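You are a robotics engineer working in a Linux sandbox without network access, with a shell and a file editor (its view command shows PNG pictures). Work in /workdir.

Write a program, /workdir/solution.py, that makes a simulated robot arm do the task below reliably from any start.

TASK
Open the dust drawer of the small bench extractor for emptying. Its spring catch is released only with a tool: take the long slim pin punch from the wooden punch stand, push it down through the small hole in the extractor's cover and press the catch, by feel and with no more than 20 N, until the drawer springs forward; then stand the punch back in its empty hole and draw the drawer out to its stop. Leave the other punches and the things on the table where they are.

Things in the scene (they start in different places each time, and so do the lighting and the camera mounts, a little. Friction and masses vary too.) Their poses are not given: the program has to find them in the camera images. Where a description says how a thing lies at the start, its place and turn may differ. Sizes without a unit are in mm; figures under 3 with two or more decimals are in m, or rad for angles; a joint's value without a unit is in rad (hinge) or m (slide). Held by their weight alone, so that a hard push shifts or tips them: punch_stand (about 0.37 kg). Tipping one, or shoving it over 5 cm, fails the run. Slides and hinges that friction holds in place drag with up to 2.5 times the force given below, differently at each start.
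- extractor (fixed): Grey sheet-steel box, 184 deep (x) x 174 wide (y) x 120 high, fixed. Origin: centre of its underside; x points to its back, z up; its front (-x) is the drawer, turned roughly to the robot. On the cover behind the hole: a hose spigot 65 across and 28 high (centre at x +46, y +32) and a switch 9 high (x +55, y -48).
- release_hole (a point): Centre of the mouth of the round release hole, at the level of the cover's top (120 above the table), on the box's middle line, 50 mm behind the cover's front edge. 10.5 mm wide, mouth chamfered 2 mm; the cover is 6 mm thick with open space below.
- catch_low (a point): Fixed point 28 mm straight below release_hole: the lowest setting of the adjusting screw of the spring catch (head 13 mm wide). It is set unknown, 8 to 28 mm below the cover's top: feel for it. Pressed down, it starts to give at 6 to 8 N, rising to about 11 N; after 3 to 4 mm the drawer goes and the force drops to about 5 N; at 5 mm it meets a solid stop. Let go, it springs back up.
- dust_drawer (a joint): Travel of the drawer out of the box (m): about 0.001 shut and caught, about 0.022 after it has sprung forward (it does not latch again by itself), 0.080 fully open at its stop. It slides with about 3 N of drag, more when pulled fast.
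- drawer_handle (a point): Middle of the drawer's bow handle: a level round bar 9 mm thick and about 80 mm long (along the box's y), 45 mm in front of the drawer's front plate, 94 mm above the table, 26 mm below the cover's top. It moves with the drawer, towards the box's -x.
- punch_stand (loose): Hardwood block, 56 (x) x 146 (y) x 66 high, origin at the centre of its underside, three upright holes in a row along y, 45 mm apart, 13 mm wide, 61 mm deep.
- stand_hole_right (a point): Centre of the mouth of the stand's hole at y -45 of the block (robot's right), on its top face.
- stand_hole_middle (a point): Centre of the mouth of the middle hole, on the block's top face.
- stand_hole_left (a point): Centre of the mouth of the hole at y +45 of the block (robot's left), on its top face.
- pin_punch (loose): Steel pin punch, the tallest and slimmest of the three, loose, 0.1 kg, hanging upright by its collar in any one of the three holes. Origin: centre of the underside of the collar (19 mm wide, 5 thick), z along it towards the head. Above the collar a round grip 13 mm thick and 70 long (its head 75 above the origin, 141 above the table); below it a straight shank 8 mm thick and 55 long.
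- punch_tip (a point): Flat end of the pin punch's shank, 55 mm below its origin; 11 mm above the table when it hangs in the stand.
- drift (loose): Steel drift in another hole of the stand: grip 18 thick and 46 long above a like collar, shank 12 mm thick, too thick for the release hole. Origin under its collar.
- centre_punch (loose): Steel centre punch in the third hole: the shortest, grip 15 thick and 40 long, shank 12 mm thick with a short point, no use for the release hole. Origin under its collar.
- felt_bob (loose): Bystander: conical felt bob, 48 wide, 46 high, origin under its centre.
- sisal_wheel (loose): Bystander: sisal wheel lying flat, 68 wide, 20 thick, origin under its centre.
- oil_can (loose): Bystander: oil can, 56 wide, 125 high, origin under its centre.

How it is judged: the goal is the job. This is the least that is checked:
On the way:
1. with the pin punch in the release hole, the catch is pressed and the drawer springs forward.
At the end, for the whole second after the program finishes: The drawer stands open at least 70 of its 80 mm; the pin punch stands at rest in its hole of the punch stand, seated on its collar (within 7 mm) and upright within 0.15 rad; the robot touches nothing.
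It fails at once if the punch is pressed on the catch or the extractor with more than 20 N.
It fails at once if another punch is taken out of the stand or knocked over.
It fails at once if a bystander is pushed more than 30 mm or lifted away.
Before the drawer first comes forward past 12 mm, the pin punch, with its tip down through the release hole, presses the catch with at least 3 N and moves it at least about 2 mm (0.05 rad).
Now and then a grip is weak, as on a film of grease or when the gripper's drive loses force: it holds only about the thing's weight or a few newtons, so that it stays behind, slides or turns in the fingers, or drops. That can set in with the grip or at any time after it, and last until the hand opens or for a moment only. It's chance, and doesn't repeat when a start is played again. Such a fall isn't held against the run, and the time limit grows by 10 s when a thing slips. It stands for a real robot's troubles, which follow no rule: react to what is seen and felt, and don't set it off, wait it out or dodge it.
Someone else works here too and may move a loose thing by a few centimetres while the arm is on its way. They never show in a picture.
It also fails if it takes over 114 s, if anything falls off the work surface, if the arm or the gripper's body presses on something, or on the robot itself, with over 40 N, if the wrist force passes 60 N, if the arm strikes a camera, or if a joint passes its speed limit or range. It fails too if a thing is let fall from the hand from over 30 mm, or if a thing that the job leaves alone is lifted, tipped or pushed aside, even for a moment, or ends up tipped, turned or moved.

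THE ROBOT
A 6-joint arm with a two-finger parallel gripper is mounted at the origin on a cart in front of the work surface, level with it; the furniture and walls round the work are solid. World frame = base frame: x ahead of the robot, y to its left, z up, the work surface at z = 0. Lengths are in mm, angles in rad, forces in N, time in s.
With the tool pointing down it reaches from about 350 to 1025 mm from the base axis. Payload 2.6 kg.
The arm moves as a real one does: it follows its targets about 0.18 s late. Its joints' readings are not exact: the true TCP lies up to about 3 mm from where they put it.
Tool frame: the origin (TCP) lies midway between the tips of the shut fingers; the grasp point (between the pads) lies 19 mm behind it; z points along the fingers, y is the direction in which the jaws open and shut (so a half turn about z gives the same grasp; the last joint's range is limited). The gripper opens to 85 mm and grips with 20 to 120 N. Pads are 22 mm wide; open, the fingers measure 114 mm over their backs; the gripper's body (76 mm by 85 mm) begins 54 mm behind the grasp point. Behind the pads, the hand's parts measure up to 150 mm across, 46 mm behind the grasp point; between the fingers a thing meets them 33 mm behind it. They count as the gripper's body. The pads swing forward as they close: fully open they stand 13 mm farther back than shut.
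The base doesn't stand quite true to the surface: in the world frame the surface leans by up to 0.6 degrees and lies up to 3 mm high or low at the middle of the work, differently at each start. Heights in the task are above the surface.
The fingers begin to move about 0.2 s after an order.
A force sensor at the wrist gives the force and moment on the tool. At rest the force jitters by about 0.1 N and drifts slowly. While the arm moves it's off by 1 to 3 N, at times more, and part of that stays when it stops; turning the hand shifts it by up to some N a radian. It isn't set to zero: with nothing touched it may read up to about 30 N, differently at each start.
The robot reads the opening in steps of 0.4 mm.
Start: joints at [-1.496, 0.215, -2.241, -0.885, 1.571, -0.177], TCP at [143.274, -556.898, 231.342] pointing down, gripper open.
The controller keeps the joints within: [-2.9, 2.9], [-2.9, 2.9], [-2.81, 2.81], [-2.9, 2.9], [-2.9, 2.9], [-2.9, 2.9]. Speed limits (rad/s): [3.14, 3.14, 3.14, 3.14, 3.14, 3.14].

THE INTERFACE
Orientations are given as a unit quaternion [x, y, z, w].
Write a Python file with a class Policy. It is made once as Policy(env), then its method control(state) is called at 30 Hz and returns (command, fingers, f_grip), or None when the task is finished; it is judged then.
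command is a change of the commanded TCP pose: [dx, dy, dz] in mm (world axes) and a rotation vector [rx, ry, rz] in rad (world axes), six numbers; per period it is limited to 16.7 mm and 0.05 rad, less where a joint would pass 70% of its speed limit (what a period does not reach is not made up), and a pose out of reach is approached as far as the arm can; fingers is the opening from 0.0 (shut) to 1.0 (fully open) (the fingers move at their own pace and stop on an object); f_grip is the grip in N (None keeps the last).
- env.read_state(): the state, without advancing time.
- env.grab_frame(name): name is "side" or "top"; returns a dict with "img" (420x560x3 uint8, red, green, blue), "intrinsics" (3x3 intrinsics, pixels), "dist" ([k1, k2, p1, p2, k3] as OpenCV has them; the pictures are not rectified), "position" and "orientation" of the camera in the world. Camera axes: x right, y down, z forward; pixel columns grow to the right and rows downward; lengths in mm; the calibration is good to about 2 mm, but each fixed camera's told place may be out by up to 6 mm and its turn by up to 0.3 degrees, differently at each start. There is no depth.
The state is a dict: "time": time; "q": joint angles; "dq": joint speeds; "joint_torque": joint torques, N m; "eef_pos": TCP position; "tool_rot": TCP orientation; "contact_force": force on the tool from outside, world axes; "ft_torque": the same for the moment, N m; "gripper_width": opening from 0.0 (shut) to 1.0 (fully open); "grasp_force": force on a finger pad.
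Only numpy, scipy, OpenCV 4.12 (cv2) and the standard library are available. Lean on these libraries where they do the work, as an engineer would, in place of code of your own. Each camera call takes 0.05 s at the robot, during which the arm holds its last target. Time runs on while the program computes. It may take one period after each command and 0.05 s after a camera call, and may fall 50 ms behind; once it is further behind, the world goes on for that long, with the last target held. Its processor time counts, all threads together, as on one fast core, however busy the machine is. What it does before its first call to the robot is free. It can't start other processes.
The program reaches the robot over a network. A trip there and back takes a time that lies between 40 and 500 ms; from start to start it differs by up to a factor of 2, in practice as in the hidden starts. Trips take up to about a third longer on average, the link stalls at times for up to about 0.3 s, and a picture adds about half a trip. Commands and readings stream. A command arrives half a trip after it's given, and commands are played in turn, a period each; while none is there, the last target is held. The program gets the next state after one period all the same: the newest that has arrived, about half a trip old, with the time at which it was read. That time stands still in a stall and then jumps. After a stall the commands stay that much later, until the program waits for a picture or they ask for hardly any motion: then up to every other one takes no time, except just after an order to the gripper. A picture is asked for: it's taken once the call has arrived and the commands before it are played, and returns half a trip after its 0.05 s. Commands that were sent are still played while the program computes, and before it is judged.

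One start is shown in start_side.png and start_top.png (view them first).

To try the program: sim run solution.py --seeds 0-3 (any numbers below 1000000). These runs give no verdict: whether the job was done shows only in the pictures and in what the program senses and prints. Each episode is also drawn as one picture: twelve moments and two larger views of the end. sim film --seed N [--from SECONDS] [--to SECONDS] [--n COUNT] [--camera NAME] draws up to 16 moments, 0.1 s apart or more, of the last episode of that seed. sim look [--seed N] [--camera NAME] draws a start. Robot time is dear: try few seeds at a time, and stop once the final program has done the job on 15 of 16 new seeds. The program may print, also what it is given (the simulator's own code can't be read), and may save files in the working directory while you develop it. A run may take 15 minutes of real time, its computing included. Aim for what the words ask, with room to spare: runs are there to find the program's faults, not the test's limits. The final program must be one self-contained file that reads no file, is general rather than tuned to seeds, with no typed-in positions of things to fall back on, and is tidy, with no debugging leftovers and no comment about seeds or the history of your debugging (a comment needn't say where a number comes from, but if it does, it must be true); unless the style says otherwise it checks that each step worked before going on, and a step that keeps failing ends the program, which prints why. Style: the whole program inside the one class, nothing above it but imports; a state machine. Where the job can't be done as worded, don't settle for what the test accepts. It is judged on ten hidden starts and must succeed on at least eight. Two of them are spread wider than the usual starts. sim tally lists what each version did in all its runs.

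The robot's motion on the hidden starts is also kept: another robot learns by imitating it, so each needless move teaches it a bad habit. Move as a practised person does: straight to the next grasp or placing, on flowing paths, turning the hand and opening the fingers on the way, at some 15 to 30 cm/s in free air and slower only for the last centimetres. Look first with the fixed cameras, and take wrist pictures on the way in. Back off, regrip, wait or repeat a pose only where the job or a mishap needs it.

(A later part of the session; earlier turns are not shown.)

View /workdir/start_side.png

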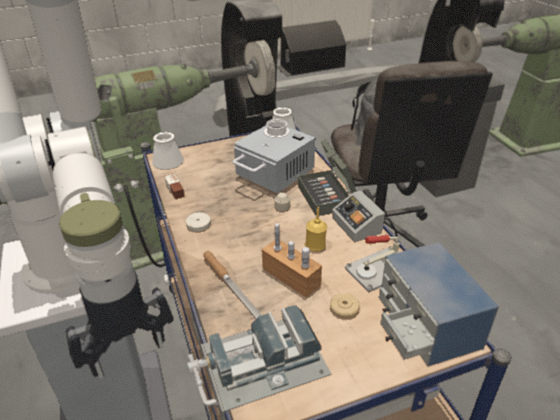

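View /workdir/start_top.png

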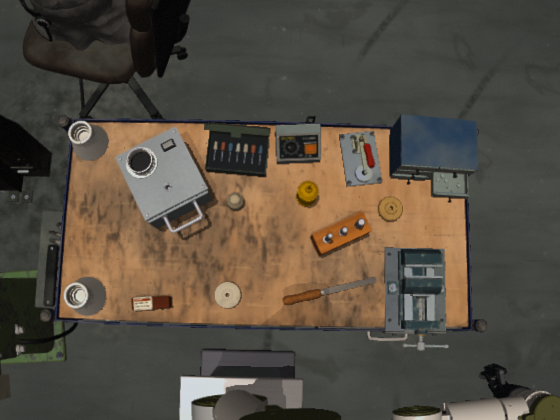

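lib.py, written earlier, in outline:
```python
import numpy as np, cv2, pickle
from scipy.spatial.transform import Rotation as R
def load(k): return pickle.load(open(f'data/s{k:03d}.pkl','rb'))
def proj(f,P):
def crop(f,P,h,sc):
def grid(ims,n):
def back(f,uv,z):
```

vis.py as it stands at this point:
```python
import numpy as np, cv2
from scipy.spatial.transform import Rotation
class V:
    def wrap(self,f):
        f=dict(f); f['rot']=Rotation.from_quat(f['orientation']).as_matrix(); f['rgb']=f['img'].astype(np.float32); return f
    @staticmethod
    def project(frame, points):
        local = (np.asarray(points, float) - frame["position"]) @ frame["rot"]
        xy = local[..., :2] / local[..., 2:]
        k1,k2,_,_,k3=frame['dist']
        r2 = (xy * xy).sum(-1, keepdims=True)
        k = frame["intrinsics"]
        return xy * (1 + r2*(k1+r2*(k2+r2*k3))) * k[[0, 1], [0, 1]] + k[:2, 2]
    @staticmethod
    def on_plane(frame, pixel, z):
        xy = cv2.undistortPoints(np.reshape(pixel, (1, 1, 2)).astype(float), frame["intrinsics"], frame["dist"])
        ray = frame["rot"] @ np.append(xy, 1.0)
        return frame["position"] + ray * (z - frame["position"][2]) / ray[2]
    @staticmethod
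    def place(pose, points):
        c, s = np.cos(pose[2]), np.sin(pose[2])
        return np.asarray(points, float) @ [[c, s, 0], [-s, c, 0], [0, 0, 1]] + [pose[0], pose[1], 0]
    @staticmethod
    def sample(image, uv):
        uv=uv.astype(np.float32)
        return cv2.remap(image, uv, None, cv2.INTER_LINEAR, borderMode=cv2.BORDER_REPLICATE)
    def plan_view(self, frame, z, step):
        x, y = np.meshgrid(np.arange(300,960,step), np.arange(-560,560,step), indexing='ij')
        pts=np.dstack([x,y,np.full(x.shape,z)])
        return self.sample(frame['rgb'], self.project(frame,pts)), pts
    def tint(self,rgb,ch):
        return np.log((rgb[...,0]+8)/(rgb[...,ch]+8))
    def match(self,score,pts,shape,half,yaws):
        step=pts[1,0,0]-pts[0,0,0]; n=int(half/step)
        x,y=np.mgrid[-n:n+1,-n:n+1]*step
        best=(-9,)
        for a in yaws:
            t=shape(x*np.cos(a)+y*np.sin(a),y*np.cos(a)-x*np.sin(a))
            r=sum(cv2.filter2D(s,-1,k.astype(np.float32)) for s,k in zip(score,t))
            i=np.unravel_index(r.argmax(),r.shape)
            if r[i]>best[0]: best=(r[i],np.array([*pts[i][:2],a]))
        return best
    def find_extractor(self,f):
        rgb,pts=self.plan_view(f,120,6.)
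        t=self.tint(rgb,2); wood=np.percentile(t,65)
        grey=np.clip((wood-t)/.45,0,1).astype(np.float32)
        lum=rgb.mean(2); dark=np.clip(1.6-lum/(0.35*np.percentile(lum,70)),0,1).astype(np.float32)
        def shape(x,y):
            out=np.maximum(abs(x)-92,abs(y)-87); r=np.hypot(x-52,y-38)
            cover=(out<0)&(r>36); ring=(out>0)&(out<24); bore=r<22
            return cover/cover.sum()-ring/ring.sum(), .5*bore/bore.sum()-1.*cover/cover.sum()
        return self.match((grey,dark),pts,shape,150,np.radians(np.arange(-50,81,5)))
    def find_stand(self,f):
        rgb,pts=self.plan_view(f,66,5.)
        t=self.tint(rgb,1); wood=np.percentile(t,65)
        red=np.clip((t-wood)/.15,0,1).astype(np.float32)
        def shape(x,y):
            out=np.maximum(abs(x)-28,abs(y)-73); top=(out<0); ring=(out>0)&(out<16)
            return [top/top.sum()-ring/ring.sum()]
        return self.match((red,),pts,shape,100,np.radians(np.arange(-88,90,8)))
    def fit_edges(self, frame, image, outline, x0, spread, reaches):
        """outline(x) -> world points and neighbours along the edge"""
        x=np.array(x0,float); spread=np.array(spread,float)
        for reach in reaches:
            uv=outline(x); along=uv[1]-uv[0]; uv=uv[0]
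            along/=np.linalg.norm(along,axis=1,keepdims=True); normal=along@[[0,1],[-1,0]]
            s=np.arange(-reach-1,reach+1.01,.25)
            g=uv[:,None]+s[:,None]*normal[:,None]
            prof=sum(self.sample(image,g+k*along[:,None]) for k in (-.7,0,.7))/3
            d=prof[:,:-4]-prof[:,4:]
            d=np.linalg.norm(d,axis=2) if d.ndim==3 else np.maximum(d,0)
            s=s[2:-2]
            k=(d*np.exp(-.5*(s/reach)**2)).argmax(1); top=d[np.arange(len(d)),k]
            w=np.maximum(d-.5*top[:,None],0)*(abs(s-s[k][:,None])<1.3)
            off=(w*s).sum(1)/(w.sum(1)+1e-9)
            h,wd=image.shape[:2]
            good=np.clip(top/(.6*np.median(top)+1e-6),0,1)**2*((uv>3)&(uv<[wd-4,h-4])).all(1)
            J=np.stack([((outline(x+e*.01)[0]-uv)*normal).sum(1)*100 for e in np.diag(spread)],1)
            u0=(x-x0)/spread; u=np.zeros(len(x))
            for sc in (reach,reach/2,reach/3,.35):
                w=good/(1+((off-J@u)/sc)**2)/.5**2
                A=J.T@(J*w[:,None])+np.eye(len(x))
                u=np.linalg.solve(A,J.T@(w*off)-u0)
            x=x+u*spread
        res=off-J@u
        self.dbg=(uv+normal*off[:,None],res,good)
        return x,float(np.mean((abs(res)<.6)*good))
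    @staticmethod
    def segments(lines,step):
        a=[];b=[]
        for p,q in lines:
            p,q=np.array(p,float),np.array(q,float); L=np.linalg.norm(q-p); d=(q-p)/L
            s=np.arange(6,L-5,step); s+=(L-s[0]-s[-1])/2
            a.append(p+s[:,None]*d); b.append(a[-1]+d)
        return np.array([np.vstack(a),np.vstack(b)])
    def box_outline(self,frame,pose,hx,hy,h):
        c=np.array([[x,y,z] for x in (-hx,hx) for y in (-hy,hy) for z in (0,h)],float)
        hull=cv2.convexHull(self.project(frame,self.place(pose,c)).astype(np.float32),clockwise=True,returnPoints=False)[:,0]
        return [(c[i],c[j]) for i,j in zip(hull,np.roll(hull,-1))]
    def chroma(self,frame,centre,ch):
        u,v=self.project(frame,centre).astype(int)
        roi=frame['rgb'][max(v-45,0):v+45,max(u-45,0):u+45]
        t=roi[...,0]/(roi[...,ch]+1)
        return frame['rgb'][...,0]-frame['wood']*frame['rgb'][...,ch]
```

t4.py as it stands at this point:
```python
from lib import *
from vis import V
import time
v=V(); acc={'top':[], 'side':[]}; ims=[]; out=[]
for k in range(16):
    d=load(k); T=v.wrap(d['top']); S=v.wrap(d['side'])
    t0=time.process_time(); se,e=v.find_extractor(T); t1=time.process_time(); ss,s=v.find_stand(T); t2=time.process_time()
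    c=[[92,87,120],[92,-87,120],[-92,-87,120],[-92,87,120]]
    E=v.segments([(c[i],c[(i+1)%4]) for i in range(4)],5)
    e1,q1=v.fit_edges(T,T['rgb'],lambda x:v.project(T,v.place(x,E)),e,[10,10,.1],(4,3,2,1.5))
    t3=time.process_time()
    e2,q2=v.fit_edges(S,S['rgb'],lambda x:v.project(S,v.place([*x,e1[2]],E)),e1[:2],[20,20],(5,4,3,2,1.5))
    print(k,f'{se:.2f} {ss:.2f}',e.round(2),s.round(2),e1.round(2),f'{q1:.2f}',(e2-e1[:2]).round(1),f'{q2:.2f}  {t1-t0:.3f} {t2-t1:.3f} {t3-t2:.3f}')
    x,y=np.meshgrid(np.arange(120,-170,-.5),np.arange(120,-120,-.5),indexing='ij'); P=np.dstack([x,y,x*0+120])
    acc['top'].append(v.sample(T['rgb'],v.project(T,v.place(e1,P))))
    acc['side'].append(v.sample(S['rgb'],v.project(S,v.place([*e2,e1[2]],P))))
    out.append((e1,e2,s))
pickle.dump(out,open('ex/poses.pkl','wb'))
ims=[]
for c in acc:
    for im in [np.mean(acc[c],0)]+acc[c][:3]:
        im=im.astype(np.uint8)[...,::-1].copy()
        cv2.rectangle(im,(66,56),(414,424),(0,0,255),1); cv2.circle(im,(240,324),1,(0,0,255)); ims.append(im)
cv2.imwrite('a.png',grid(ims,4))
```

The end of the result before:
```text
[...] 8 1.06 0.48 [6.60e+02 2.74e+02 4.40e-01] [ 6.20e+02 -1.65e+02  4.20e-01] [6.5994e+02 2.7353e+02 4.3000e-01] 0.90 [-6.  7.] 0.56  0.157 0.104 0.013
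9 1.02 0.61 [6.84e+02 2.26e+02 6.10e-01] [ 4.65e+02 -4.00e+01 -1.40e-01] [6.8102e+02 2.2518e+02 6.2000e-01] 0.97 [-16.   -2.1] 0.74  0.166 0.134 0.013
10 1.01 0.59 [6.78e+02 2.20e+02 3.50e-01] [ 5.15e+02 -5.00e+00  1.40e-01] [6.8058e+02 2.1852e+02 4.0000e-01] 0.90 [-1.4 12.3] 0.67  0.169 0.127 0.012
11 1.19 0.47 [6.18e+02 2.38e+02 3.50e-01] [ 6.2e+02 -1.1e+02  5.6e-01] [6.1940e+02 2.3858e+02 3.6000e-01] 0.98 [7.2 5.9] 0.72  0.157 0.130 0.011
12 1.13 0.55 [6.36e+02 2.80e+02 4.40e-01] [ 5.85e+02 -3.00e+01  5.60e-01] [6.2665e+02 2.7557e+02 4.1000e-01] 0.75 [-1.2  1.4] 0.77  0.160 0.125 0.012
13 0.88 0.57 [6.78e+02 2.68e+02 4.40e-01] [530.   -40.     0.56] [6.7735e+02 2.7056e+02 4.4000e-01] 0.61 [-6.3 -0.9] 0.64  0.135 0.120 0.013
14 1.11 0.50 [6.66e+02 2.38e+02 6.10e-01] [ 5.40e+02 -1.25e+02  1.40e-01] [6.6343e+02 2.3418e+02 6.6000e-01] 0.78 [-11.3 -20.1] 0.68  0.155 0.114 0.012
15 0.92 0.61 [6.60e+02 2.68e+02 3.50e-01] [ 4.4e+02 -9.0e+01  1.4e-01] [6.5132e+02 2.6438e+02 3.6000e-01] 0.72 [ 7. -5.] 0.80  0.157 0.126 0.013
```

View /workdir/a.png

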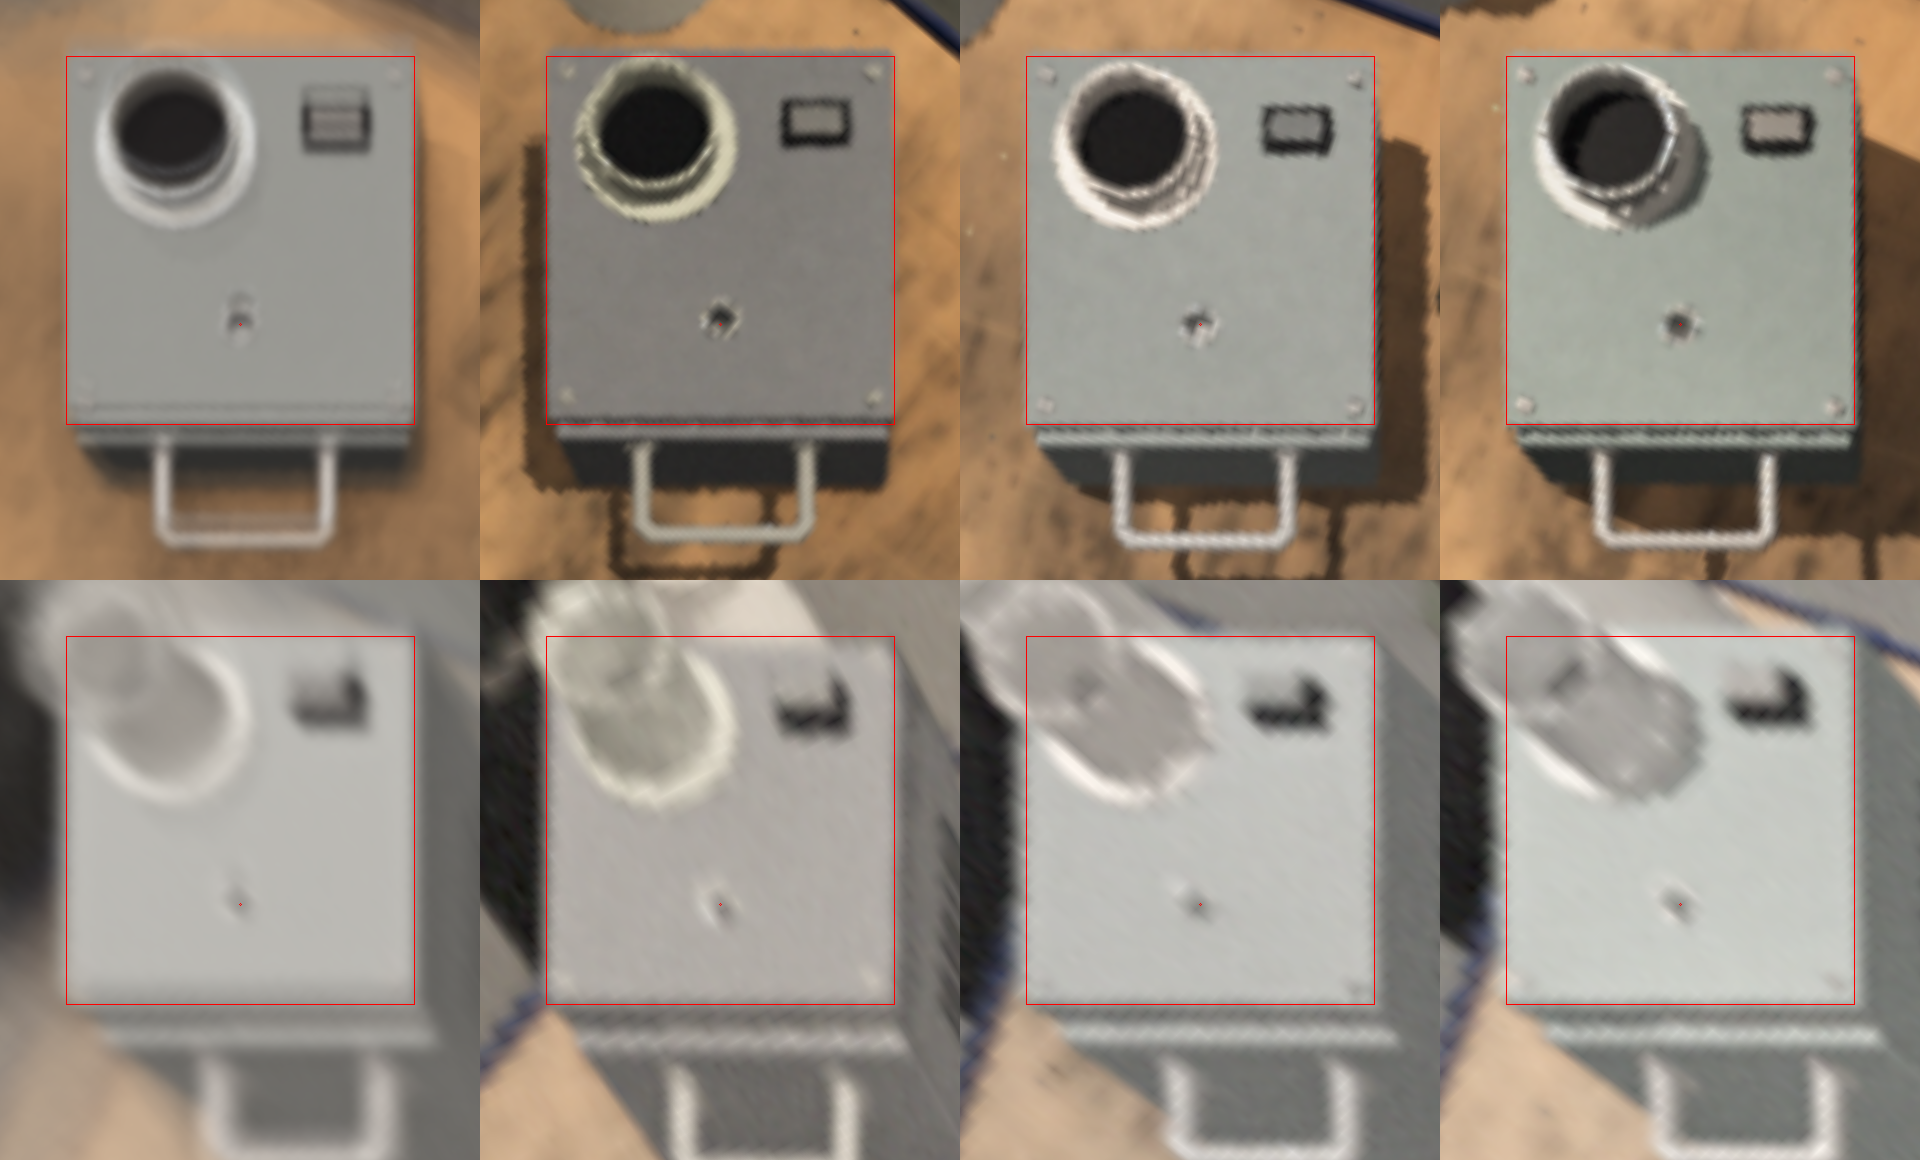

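```bash
cd /workdir; python3 - <<'E'
s=open('vis.py').read()
s=s[:s.index('    def fit_edges')]+'''    def edge_profiles(self, image, curve, reach):
        uv, along = curve[0], curve[1]-curve[0]
        along /= np.linalg.norm(along,axis=1,keepdims=True); normal=along@[[0,-1],[1,0]]
        s=np.arange(-reach-.5,reach+.51,.25)
        g=uv[:,None]+s[:,None]*normal[:,None]
        prof=sum(self.sample(image,g+k*along[:,None]) for k in (-.8,0,.8))/3
        h,w=image.shape
        seen=((uv>3)&(uv<[w-4,h-4])).all(1)
        return uv,normal,s[2:-2],np.maximum(prof[:,:-4]-prof[:,4:],0)*seen[:,None]
    def fit_edges(self, image, outline, x0, spread, grids=()):
        x=np.array(x0,float); spread=np.array(spread,float)
        def slopes(uv,normal):
            return np.stack([((outline(x+e*.01)[0]-uv)*normal).sum(1)*100 for e in np.diag(spread)],1)
        for grid in grids:
            steps=np.stack(np.meshgrid(*grid),-1).reshape(-1,len(grid))
            uv,normal,s,d=self.edge_profiles(image,outline(x),12)
            d=d/(d+np.median(d.max(1))*.5+1e-3)
            shift=(steps/spread[:len(grid)])@slopes(uv,normal).T[:len(grid)]
            k=np.clip(np.rint((shift-s[0])*4).astype(int),0,len(s)-1)
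            x[:len(grid)]+=steps[d[np.arange(len(uv)),k].sum(1).argmax()]
        for reach in (2.5,2,2):
            uv,normal,s,d=self.edge_profiles(image,outline(x),reach)
            k=(d*np.exp(-.5*(2*s/reach)**2)).argmax(1); top=d[np.arange(len(d)),k]
            for _ in range(2):
                k=np.array([k,np.maximum(k-1,0),np.minimum(k+1,len(s)-1)])
                k=k[d[np.arange(len(d)),k].argmax(0),np.arange(len(d))]
            top=d[np.arange(len(d)),k]
            w=np.maximum(d-.5*top[:,None],0)*(abs(s-s[k][:,None])<1.3)
            off=(w*s).sum(1)/(w.sum(1)+1e-9)
            good=np.clip(top/(.5*np.percentile(top,70)+1e-6),0,1)**2
            J=slopes(uv,normal)
            u0=(x-x0)/spread; u=np.zeros(len(x))
            for sc in (1.,.6,.4):
                w=good/(1+((off-J@u)/sc)**2)/.5**2
                u=np.linalg.solve(J.T@(J*w[:,None])+np.eye(len(x)),J.T@(w*off)-u0)
            x=x+u*spread
        res=off-J@u
        self.dbg=(uv+normal*off[:,None],res,good)
        return x,float(np.mean((abs(res)<.6)*good))
'''+s[s.index('    @staticmethod\n    def segments'):]
open('vis.py','w').write(s)
E
cat > t4.py <<'E'
from lib import *
from vis import V
import time
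np.set_printoptions(suppress=True,precision=2,linewidth=200)
v=V(); acc={'top':[], 'side':[]}; ims=[]; out=[]; sz=[]
def like(f,e):
    pts=v.place(e,[[x,y,120] for x in (-65,-45,-20,0) for y in (-60,-40,-25,25,40,60)])
    c=np.median(v.sample(f['rgb'],v.project(f,pts)[None])[0],0)
    return -np.linalg.norm(f['rgb']-c,axis=2)
for k in range(16):
    d=load(k); T=v.wrap(d['top']); S=v.wrap(d['side'])
    se,e=v.find_extractor(T)
    c=[[93,87,120],[93,-87,120],[-93,-87,120],[-93,87,120]]
    E=v.segments([(c[i],c[(i+1)%4]) for i in range(4)],5)
    t2=time.process_time()
    e1,q1=v.fit_edges(like(T,e),lambda x:v.project(T,v.place(x,E)),e,[10,10,.1],[(np.arange(-14,15,2.),)*2+(np.arange(-.1,.11,.02),)])
    t3=time.process_time()
    ee,_=v.fit_edges(like(T,e),lambda x:v.project(T,v.place(x,E*[1+x[3]/186,1+x[4]/174,1])),[*e1,0,0],[10,10,.1,5,5])
    e2,q2=v.fit_edges(like(S,e1),lambda x:v.project(S,v.place([*x,e1[2]],E)),e1[:2],[20,20],[(np.arange(-30,31,1.5),)*2])
    es,_=v.fit_edges(like(S,e1),lambda x:v.project(S,v.place(x,E*[1+x[3]/186,1+x[4]/174,1])),[*e2,e1[2],0,0],[20,20,.1,5,5])
    print(k,e1,f'{q1:.2f}',ee[3:],(e2-e1[:2]),f'{q2:.2f}  {t3-t2:.3f}',es[3:],(es[2]-e1[2]).round(3)); sz.append([*ee[3:],*es[3:]])
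    x,y=np.meshgrid(np.arange(120,-170,-.5),np.arange(120,-120,-.5),indexing='ij'); P=np.dstack([x,y,x*0+120])
    acc['top'].append(v.sample(T['rgb'],v.project(T,v.place(e1,P))))
    acc['side'].append(v.sample(S['rgb'],v.project(S,v.place([*e2,e1[2]],P))))
    out.append((e1,e2))
print(np.mean(sz,0),np.std(sz,0))
pickle.dump(out,open('ex/poses.pkl','wb'))
ims=[]
for c in acc:
    for im in [np.mean(acc[c],0)]:
        im=im.astype(np.uint8)[...,::-1].copy()
        cv2.rectangle(im,(66,54),(414,426),(0,0,255),1); cv2.circle(im,(240,326),1,(0,0,255)); ims.append(im)
A=grid(ims,2)
B=grid([cv2.resize(cv2.circle(a.astype(np.uint8)[296:356,210:270,::-1].copy(),(30,30),0,(0,0,255)),None,fx=2,fy=2) for c in acc for a in acc[c]],8)
cv2.imwrite('a.png',np.vstack([A,B]))
E
python3 t4.py
```

View /workdir/a.png

```text
0 [648.61 283.39   0.68] 0.94 [-2.14  0.11] [  5.27 -17.71] 0.74  0.056 [-4.79  2.78] -0.006
1 [665.86 222.49   0.35] 0.98 [-0.09  1.1 ] [-7.97  1.99] 0.65  0.044 [-0.63  6.37] -0.005
2 [642.77 226.39   0.38] 0.92 [0.91 1.45] [-2.71 10.51] 0.54  0.061 [3.25 7.78] 0.008
3 [625.09 214.96   0.56] 0.94 [-0.64  0.19] [-1.42 -8.75] 0.67  0.054 [4.43 0.94] 0.002
4 [674.64 241.76   0.37] 0.79 [-1.9  -0.16] [ 0.59 -1.08] 0.70  0.047 [-2.49  4.86] -0.003
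5 [669.47 223.84   0.59] 0.99 [-1.64 -0.18] [-0.27  9.17] 0.61  0.049 [2.03 7.5 ] 0.004
6 [654.89 227.8    0.48] 0.96 [-0.53  0.25] [7.47 9.08] 0.60  0.043 [-0.85  6.09] -0.008
7 [641.43 277.76   0.62] 0.88 [-0.82  0.34] [ -0.61 -12.27] 0.77  0.048 [-1.44  1.64] -0.0
8 [660.25 273.67   0.43] 0.95 [0.68 1.23] [-5.5   6.82] 0.58  0.053 [2.46 5.97] 0.004
9 [681.4  225.42   0.62] 0.86 [-1.24  0.06] [-15.88  -1.93] 0.67  0.039 [-4.25  3.79] 0.001
10 [680.51 219.6    0.4 ] 0.99 [-1.26  0.12] [-0.61 11.26] 0.68  0.048 [-1.38  6.93] -0.002
11 [619.6  238.77   0.36] 0.98 [-1.2  -0.29] [8.02 5.79] 0.72  0.037 [3.19 2.03] 0.01
12 [637.36 280.27   0.41] 0.94 [-0.65  0.45] [-11.08  -3.07] 0.74  0.050 [-0.13  1.85] 0.019
13 [678.99 271.37   0.44] 0.93 [-0.75  0.99] [-6.84 -2.05] 0.62  0.035 [-2.23  6.41] -0.009
14 [667.41 237.32   0.65] 0.99 [-1.29  0.31] [ -4.48 -14.96] 0.78  0.057 [-1.26  0.85] 0.005
15 [662.1  268.69   0.37] 0.98 [-1.44  0.71] [-2.9  -9.41] 0.64  0.057 [-2.67  4.67] -0.001
[-0.87  0.42 -0.42  4.4 ] [0.81 0.51 2.67 2.35]
```

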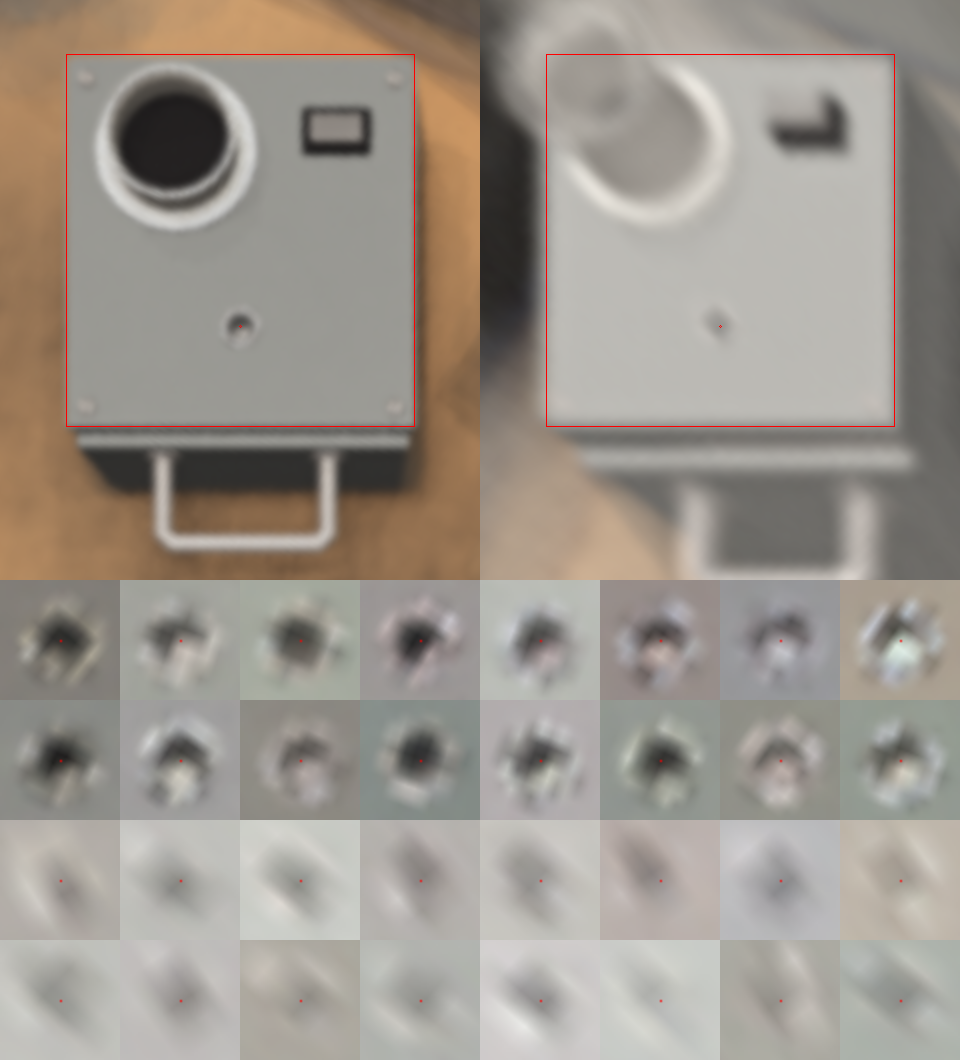

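```bash
cd /workdir; python3 - <<'E'
s=open('vis.py').read()
s=s[:s.index('    def chroma')]+'''    def redness(self,frame):
        if 'red' not in frame:
            x,y=np.meshgrid(np.arange(400,760,12.),np.arange(-300,300,12.))
            rgb=self.sample(frame['rgb'],self.project(frame,np.dstack([x,y,0*x])))
            wood=np.percentile((rgb[...,0]+1)/(rgb[...,1]+1),60)
            frame['red']=np.maximum(frame['rgb'][...,0]-wood*frame['rgb'][...,1],-6).astype(np.float32)
        return frame['red']
    def fit_stand(self,frame,pose,grids,spread):
        E=self.segments(self.box_outline(frame,pose,28,73,66),3)
        return self.fit_edges(self.redness(frame),lambda x:self.project(frame,self.place(x,E)),pose,spread,grids)
    def cap_outline(self,frame,tcp,axis,forearm,L=280,H=19,r=34):
        ang=np.linspace(0,2*np.pi,90,endpoint=False)
        e1=np.cross(axis,[0,1,0]); e1/=np.linalg.norm(e1); e2=np.cross(axis,e1)
        view=frame['position']-(tcp-axis*L)
        radial=np.cos(ang)[:,None]*e1+np.sin(ang)[:,None]*e2
        keep=radial@forearm<.85
        tangent=np.cross(axis,radial)
        facing=radial@view/np.linalg.norm(view)
        p=tcp-axis*(L-H*(facing>0))[:,None]+r*radial
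        return self.project(frame,np.array([p[keep],(p-tangent)[keep]]))
E
open('vis.py','w').write(s) if 0 else None
E
python3 - <<'E'
s=open('/workdir/vis.py').read()
if 'def redness' not in s:
    s=s[:s.index('    def chroma')]+'''    def redness(self,frame):
        if 'red' not in frame:
            x,y=np.meshgrid(np.arange(400,760,12.),np.arange(-300,300,12.))
            rgb=self.sample(frame['rgb'],self.project(frame,np.dstack([x,y,0*x])))
            wood=np.percentile((rgb[...,0]+1)/(rgb[...,1]+1),60)
            frame['red']=np.maximum(frame['rgb'][...,0]-wood*frame['rgb'][...,1],-6).astype(np.float32)
        return frame['red']
    def fit_stand(self,frame,pose,grids,spread):
        E=self.segments(self.box_outline(frame,pose,28,73,66),3)
        return self.fit_edges(self.redness(frame),lambda x:self.project(frame,self.place(x,E)),pose,spread,grids)
'''
    open('/workdir/vis.py','w').write(s)
E
cat > t5.py <<'E'
from lib import *
from vis import V
import time
np.set_printoptions(suppress=True,precision=2,linewidth=200)
v=V(); ims=[]
def show(f,s):
    c=[*s[:2],75]; im=crop(f,c,38,3).copy(); o=proj(f,c).round()-38
    for p,r,g in zip(*v.dbg):
        q=(p-o+.5)*3-.5; im[int(np.clip(q[1]+.5,0,227)),int(np.clip(q[0]+.5,0,227))]=(0,255,0) if abs(r)<.6 and g>.5 else (255,0,0)
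    for y in (-45,0,45):
        q=(proj(f,v.place(s,[0,y,141]))-o+.5)*3-.5; cv2.circle(im,tuple(q.round().astype(int)),1,(0,0,255),-1)
    ims.append(im)
for k in range(16):
    d=load(k); T=v.wrap(d['top']); S=v.wrap(d['side'])
    _,s=v.find_stand(T)
    s1,q1=v.fit_stand(T,s,[(np.arange(-14,15,2.),)*2+(np.arange(-.15,.16,.03),)],[10,10,.1]); s1,q1=v.fit_stand(T,s1,[],[10,10,.1]); show(T,s1)
    s2,q2=v.fit_stand(S,s1,[(np.arange(-24,25,2.),)*2],[20,20,.1]); show(S,s2)
    print(k,s1,s2-s1,f'{q1:.2f} {q2:.2f}',(s2-s1)[2].round(3))
cv2.imwrite('a.png',grid(ims,8))
E
python3 t5.py
```

View /workdir/a.png

```text
  File "<stdin>", line 2
    s=s[:s.index('    def chroma')]+'''    def redness(self,frame):
                                    ^
SyntaxError: unterminated triple-quoted string literal (detected at line 21)
bash: syntax error near unexpected token `'vis.py','w''
bash: `open('vis.py','w').write(s) if 0 else None'
```

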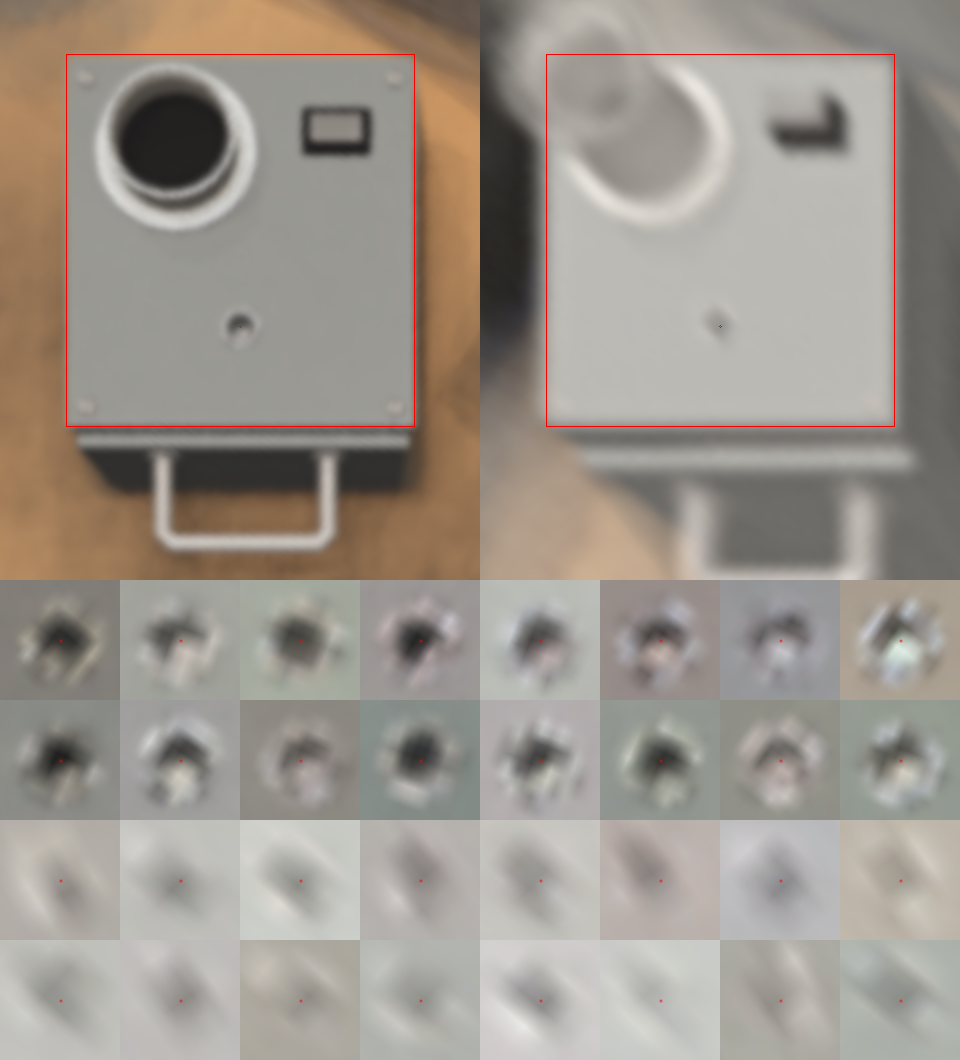

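```bash
cd /workdir; python3 - <<'EOF'
s=open('/workdir/vis.py').read()
s=s[:s.index('    def chroma')]+'''    def redness(self,frame):
        if 'red' not in frame:
            x,y=np.meshgrid(np.arange(400,760,12.),np.arange(-300,300,12.))
            rgb=self.sample(frame['rgb'],self.project(frame,np.dstack([x,y,0*x])))
            wood=np.percentile((rgb[...,0]+1)/(rgb[...,1]+1),60)
            frame['red']=np.maximum(frame['rgb'][...,0]-wood*frame['rgb'][...,1],-6).astype(np.float32)
        return frame['red']
    def fit_stand(self,frame,pose,grids,spread):
        E=self.segments(self.box_outline(frame,pose,28,73,66),3)
        return self.fit_edges(self.redness(frame),lambda x:self.project(frame,self.place(x,E)),pose,spread,grids)
'''
open('/workdir/vis.py','w').write(s)
EOF
cat > t5.py <<'EOF'
from lib import *
from vis import V
import time
np.set_printoptions(suppress=True,precision=2,linewidth=200)
v=V(); ims=[]
def show(f,s):
    c=[*s[:2],75]; im=crop(f,c,38,3).copy(); o=proj(f,c).round()-38
    for p,r,g in zip(*v.dbg):
        q=(p-o+.5)*3-.5; im[int(np.clip(q[1]+.5,0,227)),int(np.clip(q[0]+.5,0,227))]=(0,255,0) if abs(r)<.6 and g>.5 else (255,0,0)
    for y in (-45,0,45):
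        q=(proj(f,v.place(s,[0,y,141]))-o+.5)*3-.5; cv2.circle(im,tuple(q.round().astype(int)),1,(0,0,255),-1)
    ims.append(im)
for k in range(16):
    d=load(k); T=v.wrap(d['top']); S=v.wrap(d['side'])
    _,s=v.find_stand(T)
    s1,q1=v.fit_stand(T,s,[(np.arange(-14,15,2.),)*2+(np.arange(-.15,.16,.03),)],[10,10,.1]); s1,q1=v.fit_stand(T,s1,[],[10,10,.1]); show(T,s1)
    s2,q2=v.fit_stand(S,s1,[(np.arange(-24,25,2.),)*2],[20,20,.1]); show(S,s2)
    print(k,s1,s2-s1,f'{q1:.2f} {q2:.2f}',(s2-s1)[2].round(3))
cv2.imwrite('a.png',grid(ims,8))
EOF
python3 t5.py
```

View /workdir/a.png

```text
0 [ 474.59 -195.47    0.26] [ 6.88 -4.37 -0.02] 0.24 0.36 -0.015
1 [ 634.62 -146.74    0.19] [ -6.3  -10.44  -0.02] 0.37 0.40 -0.019
2 [ 588.27 -167.36   -0.03] [1.57 0.28 0.03] 0.37 0.29 0.028
3 [ 564.53 -168.      0.56] [ 18.99 -26.64  -0.02] 0.39 0.39 -0.019
4 [ 497.76 -123.51    0.42] [-10.09  26.31  -0.01] 0.46 0.38 -0.014
5 [535.58 -29.88   0.45] [1.17 1.49 0.02] 0.41 0.36 0.021
6 [ 591.86 -114.12    0.44] [-17.71  -6.27  -0.04] 0.33 0.41 -0.042
7 [484.09 -76.    -0.07] [ 7.7  22.44 -0.01] 0.41 0.41 -0.01
8 [ 603.71 -161.71    0.44] [-15.22  15.14   0.01] 0.30 0.29 0.008
9 [450.2  -47.63  -0.19] [ 21.23 -21.75   0.01] 0.51 0.42 0.012
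10 [502.48 -20.47   0.11] [  7.54 -19.26  -0.02] 0.34 0.38 -0.024
11 [ 603.97 -105.06    0.52] [13.48 -7.2   0.02] 0.29 0.41 0.022
12 [578.73 -42.9    0.54] [  1.42 -13.18   0.02] 0.40 0.31 0.019
13 [521.99 -53.05   0.52] [  2.84 -10.03  -0.01] 0.44 0.44 -0.011
14 [ 537.39 -141.73    0.13] [17.88 -3.07  0.02] 0.16 0.40 0.016
15 [423.42 -92.14   0.2 ] [-25.11 -22.05  -0.  ] 0.43 0.38 -0.004
```

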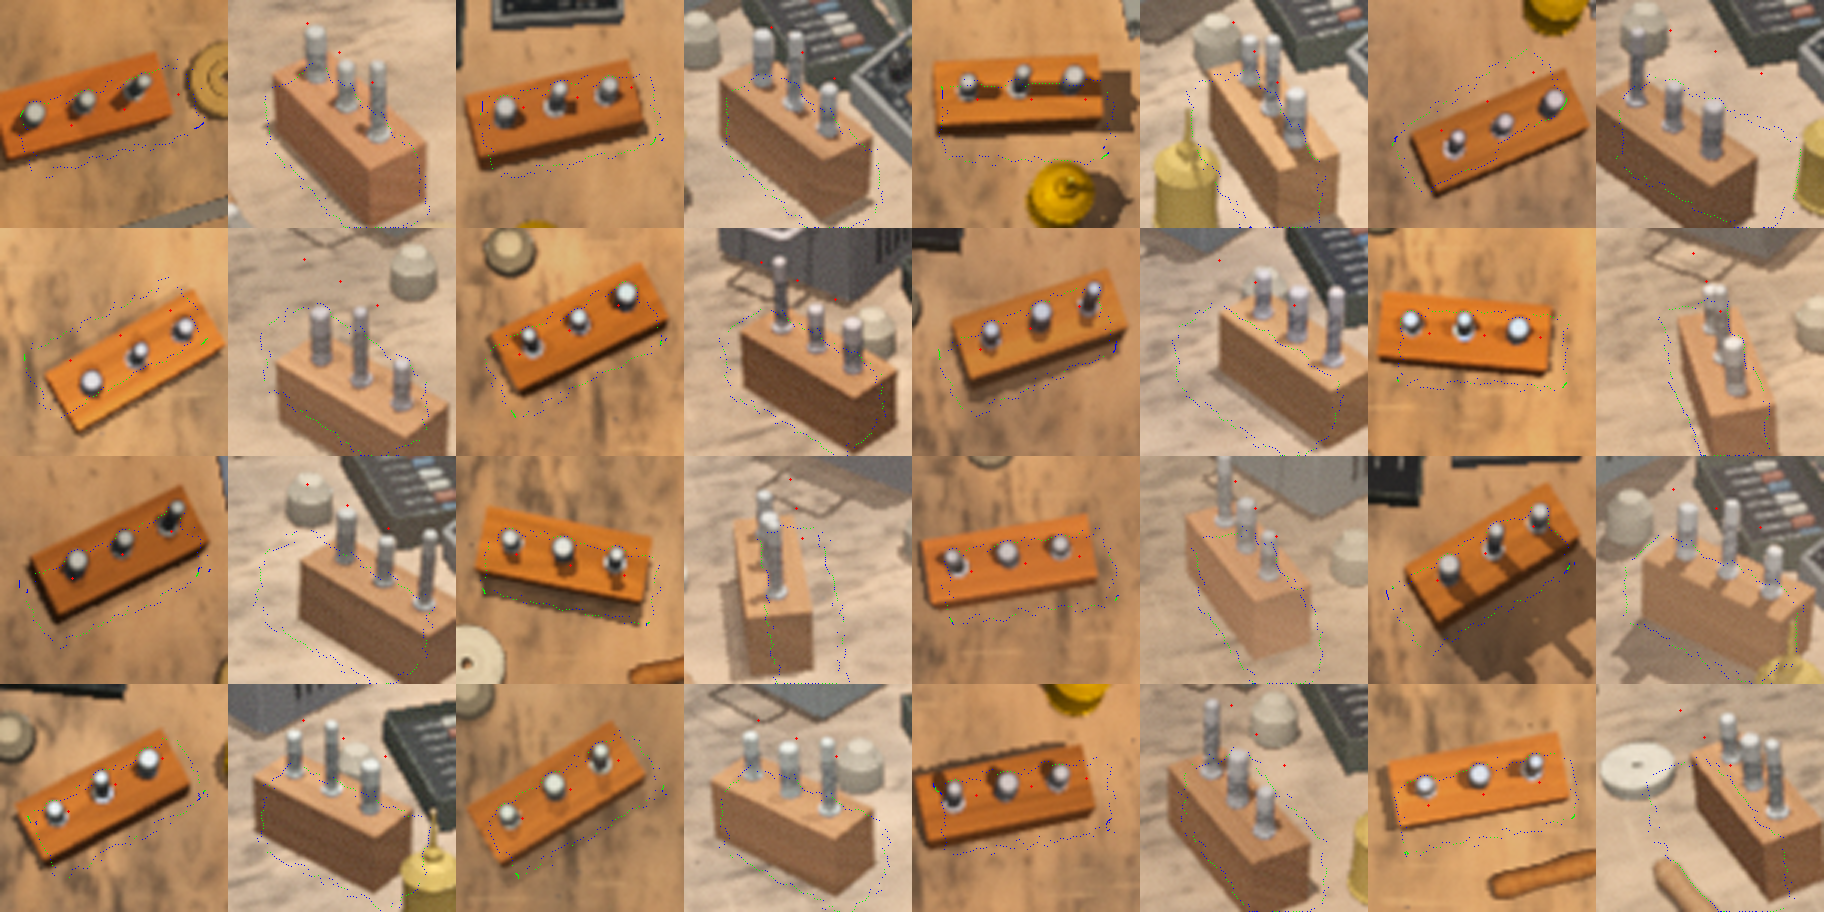

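```bash
cd /workdir; sed -i 's/clockwise=True/clockwise=False/' vis.py; sed -i 's/^import numpy as np, cv2/import numpy as np, cv2, itertools/' vis.py; cat >> vis.py <<'EOF'
    def rank_punches(self,frame,pose):
        kinds=((6.5,141),(9,117),(7.5,111))
        ang=np.linspace(0,2*np.pi,16,endpoint=False); ring=np.c_[np.cos(ang),np.sin(ang),0*ang]
        holes=self.place(pose,[[0,y,0] for y in (-45,0,45)])
        px=lambda p:self.project(frame,p)
        block=px(self.place(pose,[[x,y,z] for x in (-28,28) for y in (-73,73) for z in (0,66)]))
        zone=px(np.vstack([h+ring*16+[0,0,z] for h in holes for z in (66,146)]))
        lo=np.floor(zone.min(0)).astype(int); w,h=np.ceil(zone.max(0)).astype(int)-lo+1
        def fill(canvas,uv,colour):
            cv2.fillConvexPoly(canvas,cv2.convexHull((((uv-lo+.5)*4-.5)*16).astype(np.int32)),colour,shift=4)
        mask=np.zeros((h*4,w*4),np.uint8); fill(mask,zone,1); mask=mask[2::4,2::4]>0
        seen=frame['rgb'][lo[1]:lo[1]+h,lo[0]:lo[0]+w][mask]
        seen=np.c_[seen[:,2],2*(seen[:,0]-seen[:,2])]
        cost=np.full(3,np.inf)
        for order in itertools.permutations(range(3)):
            c=np.zeros((h*4,w*4,3),np.uint8); fill(c,block,(255,0,0))
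            for i in np.argsort(-np.linalg.norm(holes-frame['position'],axis=1)):
                r,top=kinds[order[i]]; p=holes[i]
                fill(c,px(np.vstack([p+ring*9.3+[0,0,z] for z in (66,71)])),(0,255,0))
                fill(c,px(np.vstack([p+ring*(r-.3)+[0,0,z] for z in (71,top-2)])),(0,255,0))
                fill(c,px(p+ring*(r-1)+[0,0,top-1]),(0,0,255))
            m=cv2.GaussianBlur(cv2.resize(c,(w,h),interpolation=cv2.INTER_AREA).astype(np.float32),(0,0),.6)[mask]/255
            A=np.c_[m,np.ones(len(m))]
            r=seen-A@np.linalg.lstsq(A,seen,rcond=None)[0]
            e=np.log(np.abs(r).mean(0)).sum()
            cost[order.index(0)]=min(cost[order.index(0)],e)
        return cost-cost.min()
EOF
sed -i 's/,(s2-s1)\[2\].round(3))/,(s2-s1)[2].round(3),v.rank_punches(T,s1),v.rank_punches(S,s2))/' t5.py; python3 t5.py
```

View /workdir/a.png

```text
0 [ 487.52 -169.51    0.25] [  4.77 -10.4   -0.02] 0.92 0.86 -0.021 [0.   0.54 0.47] [0.   0.68 0.78]
1 [ 642.56 -132.42    0.23] [-7.44  2.75 -0.01] 0.83 0.88 -0.015 [1.05 0.   0.88] [0.3  0.   0.44]
2 [ 613.05 -161.3     0.02] [-1.47  6.38 -0.01] 0.72 0.84 -0.007 [0.59 0.   0.63] [0.39 0.   0.28]
3 [ 555.16 -186.57    0.41] [-1.21 -1.1  -0.04] 0.41 0.72 -0.04 [0.24 0.23 0.  ] [0.74 0.77 0.  ]
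4 [ 485.87 -140.39    0.49] [ 3.02 -0.29 -0.  ] 1.00 0.91 -0.003 [0.67 0.   0.46] [0.84 0.   0.8 ]
5 [551.61 -36.44   0.44] [ 0.04  5.96 -0.  ] 0.59 0.91 -0.003 [0.6  0.72 0.  ] [0.33 0.26 0.  ]
6 [ 611.45 -124.78    0.35] [ 5.05 11.15 -0.01] 0.68 0.90 -0.01 [0.   1.03 1.06] [0.   0.34 0.29]
7 [498.55 -60.53  -0.12] [ 0.43 -7.01 -0.  ] 0.67 0.96 -0.003 [0.54 0.   0.59] [1.19 0.   1.02]
8 [ 629.7  -169.62    0.49] [-10.38   7.21  -0.06] 0.31 0.91 -0.063 [0.   0.05 0.02] [0.   0.12 0.24]
9 [469.19 -41.49  -0.19] [-15.21   1.13   0.01] 0.83 0.95 0.007 [0.   0.33 0.29] [0.   0.98 0.9 ]
10 [516.57  -3.77   0.13] [-1.13 11.46  0.01] 0.97 0.85 0.007 [0.44 0.37 0.  ] [0.46 0.53 0.  ]
11 [ 624.29 -115.61    0.56] [9.95 6.51 0.  ] 0.53 0.78 0.004 [0.76 0.   0.56] [0.21 0.   0.27]
12 [585.88 -30.88   0.52] [-6.36  1.31 -0.  ] 0.67 0.86 -0.002 [0.84 0.   0.89] [0.35 0.   0.14]
13 [531.61 -38.01   0.54] [-7.69  0.87 -0.02] 0.64 0.88 -0.024 [0.   0.37 0.42] [0.   0.72 0.62]
14 [ 546.86 -124.13    0.18] [-2.26 -9.62 -0.01] 0.93 0.82 -0.008 [0.53 0.42 0.  ] [0.68 0.74 0.  ]
15 [443.25 -87.87   0.16] [-3.31 -6.69 -0.02] 0.78 0.81 -0.019 [0.   0.19 0.21] [0.   0.94 0.82]
```

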